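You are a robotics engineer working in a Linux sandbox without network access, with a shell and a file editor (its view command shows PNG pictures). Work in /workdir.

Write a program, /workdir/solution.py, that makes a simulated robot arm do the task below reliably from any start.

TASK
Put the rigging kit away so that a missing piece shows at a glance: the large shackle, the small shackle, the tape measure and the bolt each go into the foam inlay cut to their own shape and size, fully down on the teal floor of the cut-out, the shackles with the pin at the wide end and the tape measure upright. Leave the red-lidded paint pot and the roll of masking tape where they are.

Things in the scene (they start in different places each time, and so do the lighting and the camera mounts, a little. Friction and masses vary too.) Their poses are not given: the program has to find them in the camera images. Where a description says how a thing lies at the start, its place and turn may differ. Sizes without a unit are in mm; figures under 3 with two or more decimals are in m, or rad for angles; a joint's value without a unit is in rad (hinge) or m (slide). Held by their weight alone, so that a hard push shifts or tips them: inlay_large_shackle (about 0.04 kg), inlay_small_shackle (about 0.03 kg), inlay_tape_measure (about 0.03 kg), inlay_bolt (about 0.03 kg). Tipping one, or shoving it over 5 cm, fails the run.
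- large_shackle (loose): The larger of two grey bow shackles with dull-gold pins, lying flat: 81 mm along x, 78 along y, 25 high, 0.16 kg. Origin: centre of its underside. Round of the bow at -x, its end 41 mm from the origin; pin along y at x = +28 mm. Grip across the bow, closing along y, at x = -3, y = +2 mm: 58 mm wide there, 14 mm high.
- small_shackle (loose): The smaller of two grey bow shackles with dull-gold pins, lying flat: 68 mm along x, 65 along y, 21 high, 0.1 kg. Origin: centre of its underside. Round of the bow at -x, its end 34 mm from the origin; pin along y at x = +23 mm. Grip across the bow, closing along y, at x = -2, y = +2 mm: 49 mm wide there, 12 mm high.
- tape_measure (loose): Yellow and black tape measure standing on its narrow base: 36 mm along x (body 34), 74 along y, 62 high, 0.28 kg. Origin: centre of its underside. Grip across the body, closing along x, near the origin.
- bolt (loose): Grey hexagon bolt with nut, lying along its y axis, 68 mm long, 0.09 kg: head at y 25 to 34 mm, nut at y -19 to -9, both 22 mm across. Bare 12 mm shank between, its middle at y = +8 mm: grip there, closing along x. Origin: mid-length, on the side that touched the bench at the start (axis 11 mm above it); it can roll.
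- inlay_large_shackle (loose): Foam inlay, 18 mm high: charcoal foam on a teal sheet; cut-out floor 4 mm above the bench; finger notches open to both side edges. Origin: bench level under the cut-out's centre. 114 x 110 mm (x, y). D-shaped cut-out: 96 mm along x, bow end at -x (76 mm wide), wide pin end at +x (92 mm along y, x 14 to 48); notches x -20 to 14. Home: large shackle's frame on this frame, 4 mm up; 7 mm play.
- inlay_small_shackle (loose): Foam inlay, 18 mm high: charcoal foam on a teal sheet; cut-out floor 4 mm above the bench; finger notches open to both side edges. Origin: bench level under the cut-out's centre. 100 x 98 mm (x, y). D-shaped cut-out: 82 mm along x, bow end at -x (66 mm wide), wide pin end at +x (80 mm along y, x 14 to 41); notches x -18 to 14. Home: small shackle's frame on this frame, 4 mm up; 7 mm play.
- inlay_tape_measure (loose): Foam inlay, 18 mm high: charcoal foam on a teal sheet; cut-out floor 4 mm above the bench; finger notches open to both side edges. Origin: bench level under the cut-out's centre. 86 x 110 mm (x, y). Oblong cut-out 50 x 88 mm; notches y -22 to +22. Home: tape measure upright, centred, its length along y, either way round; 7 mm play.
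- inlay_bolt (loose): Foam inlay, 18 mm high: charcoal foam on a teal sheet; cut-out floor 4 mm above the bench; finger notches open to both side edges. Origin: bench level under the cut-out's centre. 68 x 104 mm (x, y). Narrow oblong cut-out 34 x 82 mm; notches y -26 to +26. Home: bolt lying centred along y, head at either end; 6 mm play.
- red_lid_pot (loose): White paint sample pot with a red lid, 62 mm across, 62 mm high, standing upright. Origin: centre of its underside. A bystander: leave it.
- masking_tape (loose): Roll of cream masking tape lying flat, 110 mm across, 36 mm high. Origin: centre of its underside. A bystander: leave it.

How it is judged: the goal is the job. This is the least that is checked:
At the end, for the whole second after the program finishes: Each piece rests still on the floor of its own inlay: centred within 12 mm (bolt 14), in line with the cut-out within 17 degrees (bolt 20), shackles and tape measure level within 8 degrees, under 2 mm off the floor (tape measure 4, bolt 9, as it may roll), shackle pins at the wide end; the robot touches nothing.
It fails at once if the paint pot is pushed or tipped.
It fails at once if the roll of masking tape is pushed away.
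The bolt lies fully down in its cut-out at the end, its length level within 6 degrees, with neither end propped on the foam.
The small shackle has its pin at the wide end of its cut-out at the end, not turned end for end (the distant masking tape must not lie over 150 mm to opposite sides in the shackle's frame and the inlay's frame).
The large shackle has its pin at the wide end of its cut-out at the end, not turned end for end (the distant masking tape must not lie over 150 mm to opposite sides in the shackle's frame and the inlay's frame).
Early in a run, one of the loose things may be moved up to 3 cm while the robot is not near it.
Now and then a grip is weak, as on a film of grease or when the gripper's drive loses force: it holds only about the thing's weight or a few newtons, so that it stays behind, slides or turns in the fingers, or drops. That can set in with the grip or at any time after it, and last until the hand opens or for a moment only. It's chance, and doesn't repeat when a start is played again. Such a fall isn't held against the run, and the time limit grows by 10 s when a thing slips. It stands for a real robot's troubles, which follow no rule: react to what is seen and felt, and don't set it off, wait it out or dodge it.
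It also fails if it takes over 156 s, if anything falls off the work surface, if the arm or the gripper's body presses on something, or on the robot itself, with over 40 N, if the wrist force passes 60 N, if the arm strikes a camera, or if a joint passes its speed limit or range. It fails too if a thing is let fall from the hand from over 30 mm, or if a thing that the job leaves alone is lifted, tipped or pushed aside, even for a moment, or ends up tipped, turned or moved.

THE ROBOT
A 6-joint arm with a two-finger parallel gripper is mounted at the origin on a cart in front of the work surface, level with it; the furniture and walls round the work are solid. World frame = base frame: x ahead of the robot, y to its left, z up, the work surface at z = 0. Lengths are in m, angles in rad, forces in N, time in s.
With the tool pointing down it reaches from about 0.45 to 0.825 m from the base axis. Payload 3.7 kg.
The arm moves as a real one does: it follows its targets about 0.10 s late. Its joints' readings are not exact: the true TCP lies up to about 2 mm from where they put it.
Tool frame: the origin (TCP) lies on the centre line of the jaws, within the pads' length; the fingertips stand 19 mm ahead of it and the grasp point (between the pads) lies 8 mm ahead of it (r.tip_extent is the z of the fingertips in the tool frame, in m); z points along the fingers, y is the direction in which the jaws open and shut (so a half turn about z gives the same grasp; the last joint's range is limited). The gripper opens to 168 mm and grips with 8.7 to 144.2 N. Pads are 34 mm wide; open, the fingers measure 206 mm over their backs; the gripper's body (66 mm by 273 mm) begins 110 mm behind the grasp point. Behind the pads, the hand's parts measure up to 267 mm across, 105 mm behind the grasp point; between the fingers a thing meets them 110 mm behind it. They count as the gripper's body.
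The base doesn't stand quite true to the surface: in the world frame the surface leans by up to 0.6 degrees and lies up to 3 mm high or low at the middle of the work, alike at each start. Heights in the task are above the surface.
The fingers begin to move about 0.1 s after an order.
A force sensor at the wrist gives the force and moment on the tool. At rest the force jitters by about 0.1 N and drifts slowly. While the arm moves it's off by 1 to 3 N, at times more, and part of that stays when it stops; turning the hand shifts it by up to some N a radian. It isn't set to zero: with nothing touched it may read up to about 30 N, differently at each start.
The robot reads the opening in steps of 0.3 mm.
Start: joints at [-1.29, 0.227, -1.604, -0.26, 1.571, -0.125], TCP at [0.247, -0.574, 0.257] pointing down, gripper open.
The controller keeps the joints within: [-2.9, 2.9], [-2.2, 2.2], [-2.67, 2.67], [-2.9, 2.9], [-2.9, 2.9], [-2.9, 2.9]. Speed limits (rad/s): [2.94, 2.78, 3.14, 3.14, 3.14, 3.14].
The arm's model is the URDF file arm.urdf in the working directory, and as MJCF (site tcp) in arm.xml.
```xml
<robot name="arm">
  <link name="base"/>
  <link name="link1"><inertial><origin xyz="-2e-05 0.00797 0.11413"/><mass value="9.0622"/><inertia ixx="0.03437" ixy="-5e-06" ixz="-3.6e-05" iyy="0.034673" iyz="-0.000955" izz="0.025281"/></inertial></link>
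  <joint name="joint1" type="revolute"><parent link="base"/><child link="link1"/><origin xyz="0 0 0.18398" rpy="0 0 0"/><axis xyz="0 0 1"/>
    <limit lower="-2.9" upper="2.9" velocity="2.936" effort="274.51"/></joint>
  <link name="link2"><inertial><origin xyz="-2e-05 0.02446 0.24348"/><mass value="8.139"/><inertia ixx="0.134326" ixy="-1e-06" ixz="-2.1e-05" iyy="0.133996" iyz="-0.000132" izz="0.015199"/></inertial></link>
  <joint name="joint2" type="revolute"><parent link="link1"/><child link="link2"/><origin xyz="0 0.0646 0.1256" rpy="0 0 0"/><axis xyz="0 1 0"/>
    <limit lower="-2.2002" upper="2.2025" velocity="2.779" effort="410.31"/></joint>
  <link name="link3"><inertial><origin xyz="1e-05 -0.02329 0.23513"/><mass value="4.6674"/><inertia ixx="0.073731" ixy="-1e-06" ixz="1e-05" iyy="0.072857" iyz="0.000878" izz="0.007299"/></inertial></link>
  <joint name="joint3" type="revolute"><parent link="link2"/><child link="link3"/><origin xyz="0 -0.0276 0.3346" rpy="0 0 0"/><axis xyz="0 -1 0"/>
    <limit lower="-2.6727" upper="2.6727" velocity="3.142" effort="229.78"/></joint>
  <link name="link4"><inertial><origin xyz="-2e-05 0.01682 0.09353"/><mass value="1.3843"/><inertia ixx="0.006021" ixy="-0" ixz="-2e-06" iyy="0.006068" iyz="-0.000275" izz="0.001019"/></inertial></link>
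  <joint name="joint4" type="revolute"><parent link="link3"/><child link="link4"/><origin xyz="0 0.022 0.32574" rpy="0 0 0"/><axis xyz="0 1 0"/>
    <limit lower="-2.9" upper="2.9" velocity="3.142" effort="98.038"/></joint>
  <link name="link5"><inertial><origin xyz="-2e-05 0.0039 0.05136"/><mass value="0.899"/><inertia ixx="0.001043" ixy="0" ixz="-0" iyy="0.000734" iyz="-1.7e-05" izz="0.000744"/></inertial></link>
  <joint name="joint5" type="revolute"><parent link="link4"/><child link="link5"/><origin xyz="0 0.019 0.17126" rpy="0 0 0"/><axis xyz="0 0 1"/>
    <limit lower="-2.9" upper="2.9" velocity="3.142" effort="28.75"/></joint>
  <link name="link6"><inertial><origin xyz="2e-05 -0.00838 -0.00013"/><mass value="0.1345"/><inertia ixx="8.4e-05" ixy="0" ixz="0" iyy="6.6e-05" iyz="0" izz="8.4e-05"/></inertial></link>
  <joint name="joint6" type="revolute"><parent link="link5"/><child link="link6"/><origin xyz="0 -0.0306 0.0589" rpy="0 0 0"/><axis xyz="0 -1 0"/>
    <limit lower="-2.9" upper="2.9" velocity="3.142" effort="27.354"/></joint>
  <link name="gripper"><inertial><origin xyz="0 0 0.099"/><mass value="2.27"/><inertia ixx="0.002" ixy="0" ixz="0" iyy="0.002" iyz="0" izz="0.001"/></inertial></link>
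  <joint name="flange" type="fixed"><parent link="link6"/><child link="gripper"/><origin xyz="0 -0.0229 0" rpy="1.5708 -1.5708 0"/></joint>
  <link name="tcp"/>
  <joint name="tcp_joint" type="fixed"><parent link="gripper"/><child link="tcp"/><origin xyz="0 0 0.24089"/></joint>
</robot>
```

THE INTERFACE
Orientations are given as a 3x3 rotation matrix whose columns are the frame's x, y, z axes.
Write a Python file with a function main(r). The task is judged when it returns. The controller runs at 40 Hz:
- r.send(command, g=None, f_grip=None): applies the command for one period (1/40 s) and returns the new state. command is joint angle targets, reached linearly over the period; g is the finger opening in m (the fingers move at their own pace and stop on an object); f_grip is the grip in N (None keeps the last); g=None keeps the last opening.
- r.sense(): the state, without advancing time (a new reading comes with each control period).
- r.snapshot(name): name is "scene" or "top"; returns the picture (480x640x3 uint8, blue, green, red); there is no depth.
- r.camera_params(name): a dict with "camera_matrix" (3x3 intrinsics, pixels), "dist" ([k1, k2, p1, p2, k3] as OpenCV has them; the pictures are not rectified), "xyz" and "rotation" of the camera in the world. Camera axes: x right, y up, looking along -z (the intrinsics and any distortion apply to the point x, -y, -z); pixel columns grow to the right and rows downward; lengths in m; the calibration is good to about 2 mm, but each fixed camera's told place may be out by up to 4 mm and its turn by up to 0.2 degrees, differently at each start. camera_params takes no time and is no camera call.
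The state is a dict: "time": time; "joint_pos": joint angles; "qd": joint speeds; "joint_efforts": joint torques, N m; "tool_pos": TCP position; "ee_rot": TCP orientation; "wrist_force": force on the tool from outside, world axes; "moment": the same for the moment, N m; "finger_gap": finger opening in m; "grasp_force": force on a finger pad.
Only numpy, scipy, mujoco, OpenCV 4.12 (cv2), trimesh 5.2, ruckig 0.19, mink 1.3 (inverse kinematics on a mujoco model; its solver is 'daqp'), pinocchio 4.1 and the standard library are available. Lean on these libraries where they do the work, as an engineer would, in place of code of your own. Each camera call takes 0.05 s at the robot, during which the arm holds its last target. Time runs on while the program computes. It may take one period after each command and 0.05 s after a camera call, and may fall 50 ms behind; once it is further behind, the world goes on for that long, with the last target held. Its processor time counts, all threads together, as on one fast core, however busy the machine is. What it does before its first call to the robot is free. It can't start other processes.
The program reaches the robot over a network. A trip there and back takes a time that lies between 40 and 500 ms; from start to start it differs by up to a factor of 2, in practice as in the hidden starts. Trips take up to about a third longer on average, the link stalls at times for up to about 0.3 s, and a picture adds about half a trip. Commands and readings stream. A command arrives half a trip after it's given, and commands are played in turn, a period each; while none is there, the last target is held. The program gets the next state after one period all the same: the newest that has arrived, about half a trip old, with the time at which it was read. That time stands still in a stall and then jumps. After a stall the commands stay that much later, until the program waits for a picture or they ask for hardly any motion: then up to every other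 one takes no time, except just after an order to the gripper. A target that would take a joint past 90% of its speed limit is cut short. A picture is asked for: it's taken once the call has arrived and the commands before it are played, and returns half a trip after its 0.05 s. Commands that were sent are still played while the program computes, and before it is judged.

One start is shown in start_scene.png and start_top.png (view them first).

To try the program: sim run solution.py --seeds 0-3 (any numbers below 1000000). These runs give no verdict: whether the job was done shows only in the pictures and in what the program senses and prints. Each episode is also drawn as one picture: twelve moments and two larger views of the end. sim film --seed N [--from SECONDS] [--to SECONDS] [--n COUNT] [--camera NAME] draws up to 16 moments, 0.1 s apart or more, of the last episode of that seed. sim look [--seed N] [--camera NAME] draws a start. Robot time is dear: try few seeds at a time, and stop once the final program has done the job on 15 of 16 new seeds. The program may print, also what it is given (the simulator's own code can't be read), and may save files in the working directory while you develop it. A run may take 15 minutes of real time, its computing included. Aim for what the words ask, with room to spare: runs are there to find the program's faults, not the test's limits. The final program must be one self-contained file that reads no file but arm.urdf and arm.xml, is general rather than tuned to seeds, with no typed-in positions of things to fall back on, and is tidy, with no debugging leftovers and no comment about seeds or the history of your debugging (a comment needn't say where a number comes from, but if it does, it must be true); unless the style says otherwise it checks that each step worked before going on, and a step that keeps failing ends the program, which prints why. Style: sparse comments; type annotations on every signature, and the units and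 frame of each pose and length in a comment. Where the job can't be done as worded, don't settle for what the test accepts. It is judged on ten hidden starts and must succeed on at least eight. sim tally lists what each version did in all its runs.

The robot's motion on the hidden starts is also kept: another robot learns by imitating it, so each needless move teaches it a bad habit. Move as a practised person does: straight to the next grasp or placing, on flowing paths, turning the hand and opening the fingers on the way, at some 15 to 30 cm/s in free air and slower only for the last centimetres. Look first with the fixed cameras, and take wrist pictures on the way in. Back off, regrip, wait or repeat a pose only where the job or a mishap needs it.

```bash
cd /workdir; ls -la; cat arm.xml; sim --help; nproc
```

View /workdir/start_scene.png

View /workdir/start_top.png

```text
total 888
drwxr-xr-x  3 agent agent   4096 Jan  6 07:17 .
drwxr-xr-x 23 root  root    4096 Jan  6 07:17 ..
-rw-r--r--  1 agent agent   3055 Jan  1  1970 arm.urdf
-rw-r--r--  1 agent agent   2089 Jan  1  1970 arm.xml
drwxr-xr-x  2 agent agent   4096 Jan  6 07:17 pics
-rw-r--r--  1 agent agent 428676 Jan  1  1970 start_scene.png
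-rw-r--r--  1 agent agent 455391 Jan  1  1970 start_top.png
<mujoco model="arm">
  <compiler angle="radian" eulerseq="XYZ"/>
  <worldbody>
    <body name="link1" pos="0 0 0.18398" euler="0 0 0">
      <joint name="joint1" axis="0 0 1" range="-2.9 2.9" armature="11.4"/>
      <inertial pos="-2e-05 0.00797 0.11413" mass="9.0622" fullinertia="0.03437 0.034673 0.025281 -5e-06 -3.6e-05 -0.000955"/>
      <body name="link2" pos="0 0.0646 0.1256" euler="0 0 0">
        <joint name="joint2" axis="0 1 0" range="-2.2002 2.2025" armature="19.7"/>
        <inertial pos="-2e-05 0.02446 0.24348" mass="8.139" fullinertia="0.134326 0.133996 0.015199 -1e-06 -2.1e-05 -0.000132"/>
        <body name="link3" pos="0 -0.0276 0.3346" euler="0 0 0">
          <joint name="joint3" axis="0 -1 0" range="-2.6727 2.6727" armature="4.2"/>
          <inertial pos="1e-05 -0.02329 0.23513" mass="4.6674" fullinertia="0.073731 0.072857 0.007299 -1e-06 1e-05 0.000878"/>
          <body name="link4" pos="0 0.022 0.32574" euler="0 0 0">
            <joint name="joint4" axis="0 1 0" range="-2.9 2.9" armature="0.714"/>
            <inertial pos="-2e-05 0.01682 0.09353" mass="1.3843" fullinertia="0.006021 0.006068 0.001019 -0 -2e-06 -0.000275"/>
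            <body name="link5" pos="0 0.019 0.17126" euler="0 0 0">
              <joint name="joint5" axis="0 0 1" range="-2.9 2.9" armature="0.157"/>
              <inertial pos="-2e-05 0.0039 0.05136" mass="0.899" fullinertia="0.001043 0.000734 0.000744 0 -0 -1.7e-05"/>
              <body name="link6" pos="0 -0.0306 0.0589" euler="0 0 0">
                <joint name="joint6" axis="0 -1 0" range="-2.9 2.9" armature="0.141"/>
                <inertial pos="2e-05 -0.00838 -0.00013" mass="0.1345" fullinertia="8.4e-05 6.6e-05 8.4e-05 0 0 0"/>
                <body name="gripper" pos="0 -0.0229 0" euler="1.5708 -1.5708 0">
                  <inertial pos="0 0 0.099" mass="2.27" diaginertia="0.002 0.002 0.001"/>
                  <site name="tcp" pos="0 0 0.24089"/>
                </body>
              </body>
            </body>
          </body>
        </body>
      </body>
    </body>
  </worldbody>
</mujoco>usage: sim [-h] {run,look,film,tally} ...

positional arguments:
  {run,look,film,tally}

options:
  -h, --help            show this help message and exit
4
```

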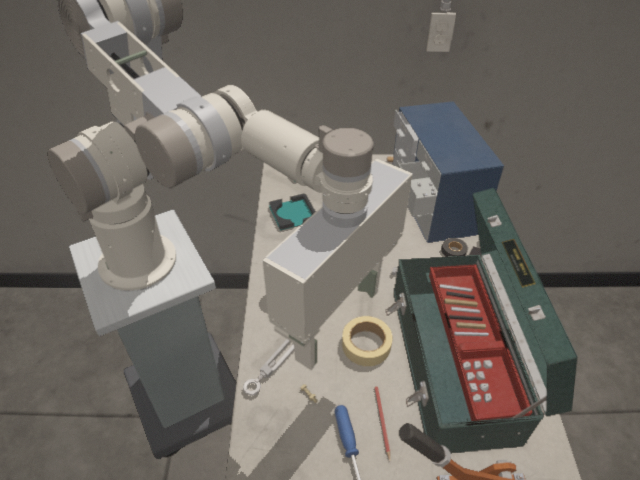

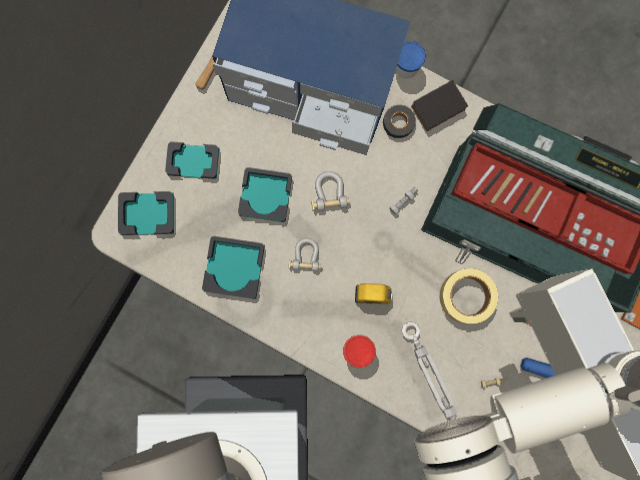

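```bash
cd /workdir; sim run --help; sim look --help; sim film --help; ls pics; for s in 1 2 3; do sim look --seed $s --camera top; done; ls pics
```

```text
usage: sim run [-h] [--seeds SEEDS] [--film] program

positional arguments:
  program

options:
  -h, --help     show this help message and exit
  --seeds SEEDS
  --film
usage: sim look [-h] [--seed SEED] [--camera CAMERA]

options:
  -h, --help       show this help message and exit
  --seed SEED
  --camera CAMERA
usage: sim film [-h] [--seed SEED] [--from START] [--to STOP] [--n N]
                [--camera CAMERA]

options:
  -h, --help       show this help message and exit
  --seed SEED
  --from START
  --to STOP
  --n N
  --camera CAMERA
picture: /workdir/pics/look_1.png
picture: /workdir/pics/look_2.png
picture: /workdir/pics/look_3.png
look_1.png
look_2.png
look_3.png
```

```bash
cd /workdir; mkdir -p data; cat > probe.py <<'E'
import numpy as np, cv2, pickle, time, os
def main(r):
    s=r.sense(); print(s, r.tip_extent, dir(r))
    out={}
    for n in ("top","scene"):
        out[n+'_p']=r.camera_params(n); print(out[n+'_p'])
        out[n]=r.snapshot(n); print(r.sense()['time'])
    out['top2']=r.snapshot('top')
    k=len(os.listdir('data'))
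    pickle.dump(out,open(f'data/s{k}_{os.getpid()}.pkl','wb'))
E
sim run probe.py --seeds 0-1; ls data pics
python -c "
import cv2,numpy as np
ims=[cv2.imread(f'pics/look_{i}.png') for i in (1,2,3)]
print(ims[0].shape)"
```

View /workdir/pics/look_1.png

View /workdir/pics/look_2.png

View /workdir/pics/look_3.png

```text
seed 0: ran (2.25 s)
  peaks (forces smoothed over 0.04 s; joint_speed as a share of its limit): {'wrist_N': 0.03, 'joint_speed': 0.0}
  printed:
    {'time': 0.0, 'joint_pos': array([-1.29010127,  0.22662152, -1.60495229, -0.25952576,  1.57080051,
           -0.1251082 ]), 'qd': array([ 0.00099854, -0.00082651, -0.00215006, -0.00081403, -0.0018118 ,
           -0.00016644]), 'joint_efforts': array([-9.60198991e-02, -4.98611149e+01,  3.36127836e+01, -8.81893518e+00,
           -1.03442955e-02,  1.65950699e-02]), 'tool_pos': array([ 0.24661951, -0.57383694,  0.25696063]), 'ee_rot': array([[ 3.94756694e-01, -9.18785631e-01, -3.42739137e-04],
           [-9.18784856e-01, -3.94756810e-01,  1.20389314e-03],
           [-1.24141832e-03, -1.60341346e-04, -9.99999217e-01]]), 'wrist_force': array([  8.55022725,  16.76053328, -28.09475168]), 'moment': array([ 0.53716424, -0.02034812,  0.15251904]), 'grasp_force': 0.0, 'finger_gap': 0.16808399999999998} 0.019 ['PlanningError', '__class__', '__delattr__', '__dict__', '__dir__', '__doc__', '__eq__', '__format__', '__ge__', '__getattribute__', '__getstate__', '__gt__', '__hash__', '__init__', '__init_subclass__', '__le__', '__lt__', '__module__', '__ne__', '__new__', '__reduce__', '__reduce_ex__', '__repr__', '__setattr__', '__sizeof__', '__str__', '__subclasshook__', '__weakref__', 'camera_params', 'send', 'sense', 'snapshot', 'tip_extent']
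    {'camera_matrix': array([[665.85555895,   0.        , 310.52319401],
           [  0.        , 665.85555895, 247.85116605],
           [  0.        ,   0.        ,   1.        ]]), 'dist': array([0.00962839, 0.        , 0.        , 0.        , 0.        ]), 'xyz': array([ 0.33346047, -0.15937136,  1.34511341]), 'rotation': array([[ 0.00407614,  0.99440643, -0.10554258],
           [-0.99998537,  0.00442876,  0.00310682],
           [ 0.00355687,  0.10552837,  0.99440993]])}
    0.2417
    {'camera_matrix': array([[514.87078129,   0.        , 320.0344374 ],
           [  0.        , 514.87078129, 236.52986937],
           [  0.        ,   0.        ,   1.        ]]), 'dist': array([-0.07144736,  0.        ,  0.        ,  0.        ,  0.        ]), 'xyz': array([-0.03521561, -1.03420126,  0.97905084]), 'rotation': array([[ 0.85908013,  0.36792498, -0.35582655],
           [-0.51150064,  0.59176624, -0.62304078],
           [-0.01866613,  0.71724746,  0.69656848]])}
    0.5417
seed 1: ran (2.15 s)
  peaks (forces smoothed over 0.04 s; joint_speed as a share of its limit): {'wrist_N': 0.03, 'joint_speed': 0.0}
  printed:
    {'time': 0.0, 'joint_pos': array([-1.29009748,  0.22662499, -1.60495758, -0.25952953,  1.57080158,
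           -0.12509818]), 'qd': array([-5.14355011e-04,  2.39976620e-04, -1.82738183e-03,  5.44376159e-06,
            2.39811165e-03,  1.74248023e-03]), 'joint_efforts': array([-8.70178656e-02, -4.99155502e+01,  3.36333294e+01, -8.81277033e+00,
            3.55280641e-02,  3.86475902e-02]), 'tool_pos': array([ 0.24662169, -0.57383489,  0.25695646]), 'ee_rot': array([[ 3.94750965e-01, -9.18788092e-01, -3.43096266e-04],
           [-9.18787311e-01, -3.94751081e-01,  1.20897887e-03],
           [-1.24623301e-03, -1.62013081e-04, -9.99999210e-01]]), 'wrist_force': array([  2.58626188, -15.74516144,  -7.2383212 ]), 'moment': array([0.05081259, 0.00865755, 0.01575701]), 'grasp_force': 0.0, 'finger_gap': 0.16808399999999998} 0.019 ['PlanningError', '__class__', '__delattr__', '__dict__', '__dir__', '__doc__', '__eq__', '__format__', '__ge__', '__getattribute__', '__getstate__', '__gt__', '__hash__', '__init__', '__init_subclass__', '__le__', '__lt__', '__module__', '__ne__', '__new__', '__reduce__', '__reduce_ex__', '__repr__', '__setattr__', '__sizeof__', '__str__', '__subclasshook__', '__weakref__', 'camera_params', 'send', 'sense', 'snapshot', 'tip_extent']
    {'camera_matrix': array([[665.85555895,   0.        , 310.52319401],
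           [  0.        , 665.85555895, 247.85116605],
           [  0.        ,   0.        ,   1.        ]]), 'dist': array([0.00962839, 0.        , 0.        , 0.        , 0.        ]), 'xyz': array([ 0.33572213, -0.17082153,  1.34224525]), 'rotation': array([[-0.01936919,  0.99653835, -0.08084643],
           [-0.99978096, -0.01866387,  0.0094708 ],
           [ 0.00792911,  0.08101216,  0.99668157]])}
    0.1917
    {'camera_matrix': array([[514.87078129,   0.        , 320.0344374 ],
           [  0.        , 514.87078129, 236.52986937],
           [  0.        ,   0.        ,   1.        ]]), 'dist': array([-0.07144736,  0.        ,  0.        ,  0.        ,  0.        ]), 'xyz': array([-0.01992871, -1.01639326,  0.98367   ]), 'rotation': array([[ 0.8613828 ,  0.35063752, -0.36752278],
           [-0.50795061,  0.59804139, -0.6199457 ],
           [ 0.00241761,  0.72069398,  0.69324912]])}
    0.4833
2 run
data:
s0_975.pkl
s1_972.pkl

pics:
look_1.png
look_2.png
look_3.png
(480, 640, 3)
```

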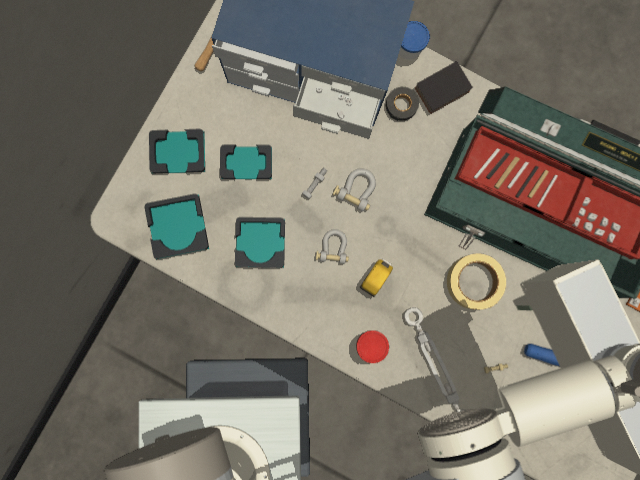

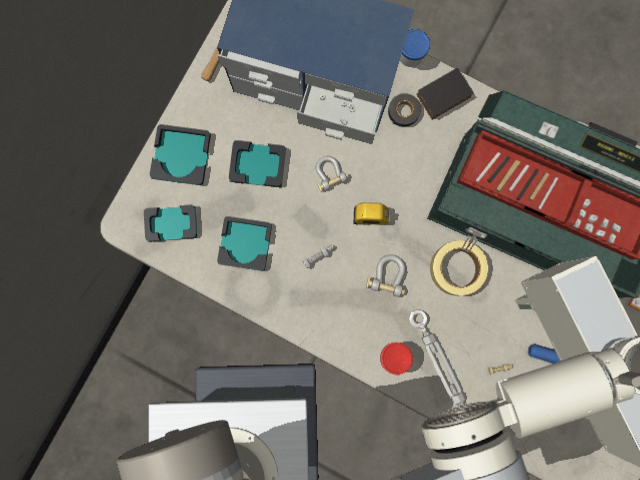

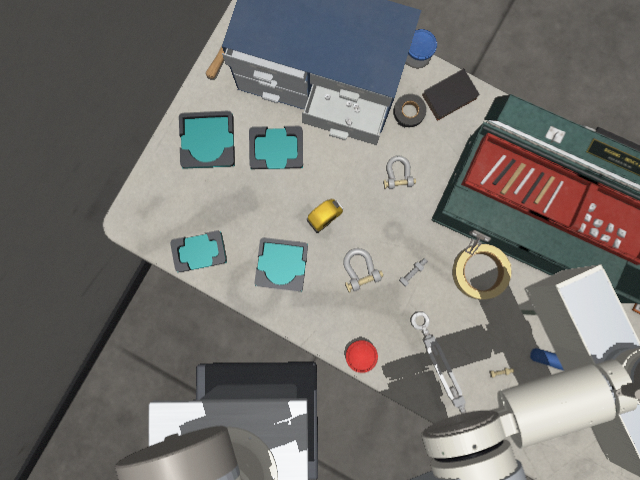

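```bash
cd /workdir; python -c "
import cv2,numpy as np,pickle,glob
ims=[]
for f in sorted(glob.glob('data/s*.pkl')):
    d=pickle.load(open(f,'rb')); ims.append(d['top']); print((d['top'].astype(float)-d['top2']).std())
ims.append(cv2.imread('pics/look_3.png'))
for i,im in enumerate(ims):
    cv2.imwrite(f'pics/z{i}.png',cv2.resize(im[100:330,100:450],None,fx=4,fy=4,interpolation=cv2.INTER_CUBIC))
"
```

View /workdir/pics/z0.png

View /workdir/pics/z2.png

```text
1.8334288123699622
1.7989554199949116
```

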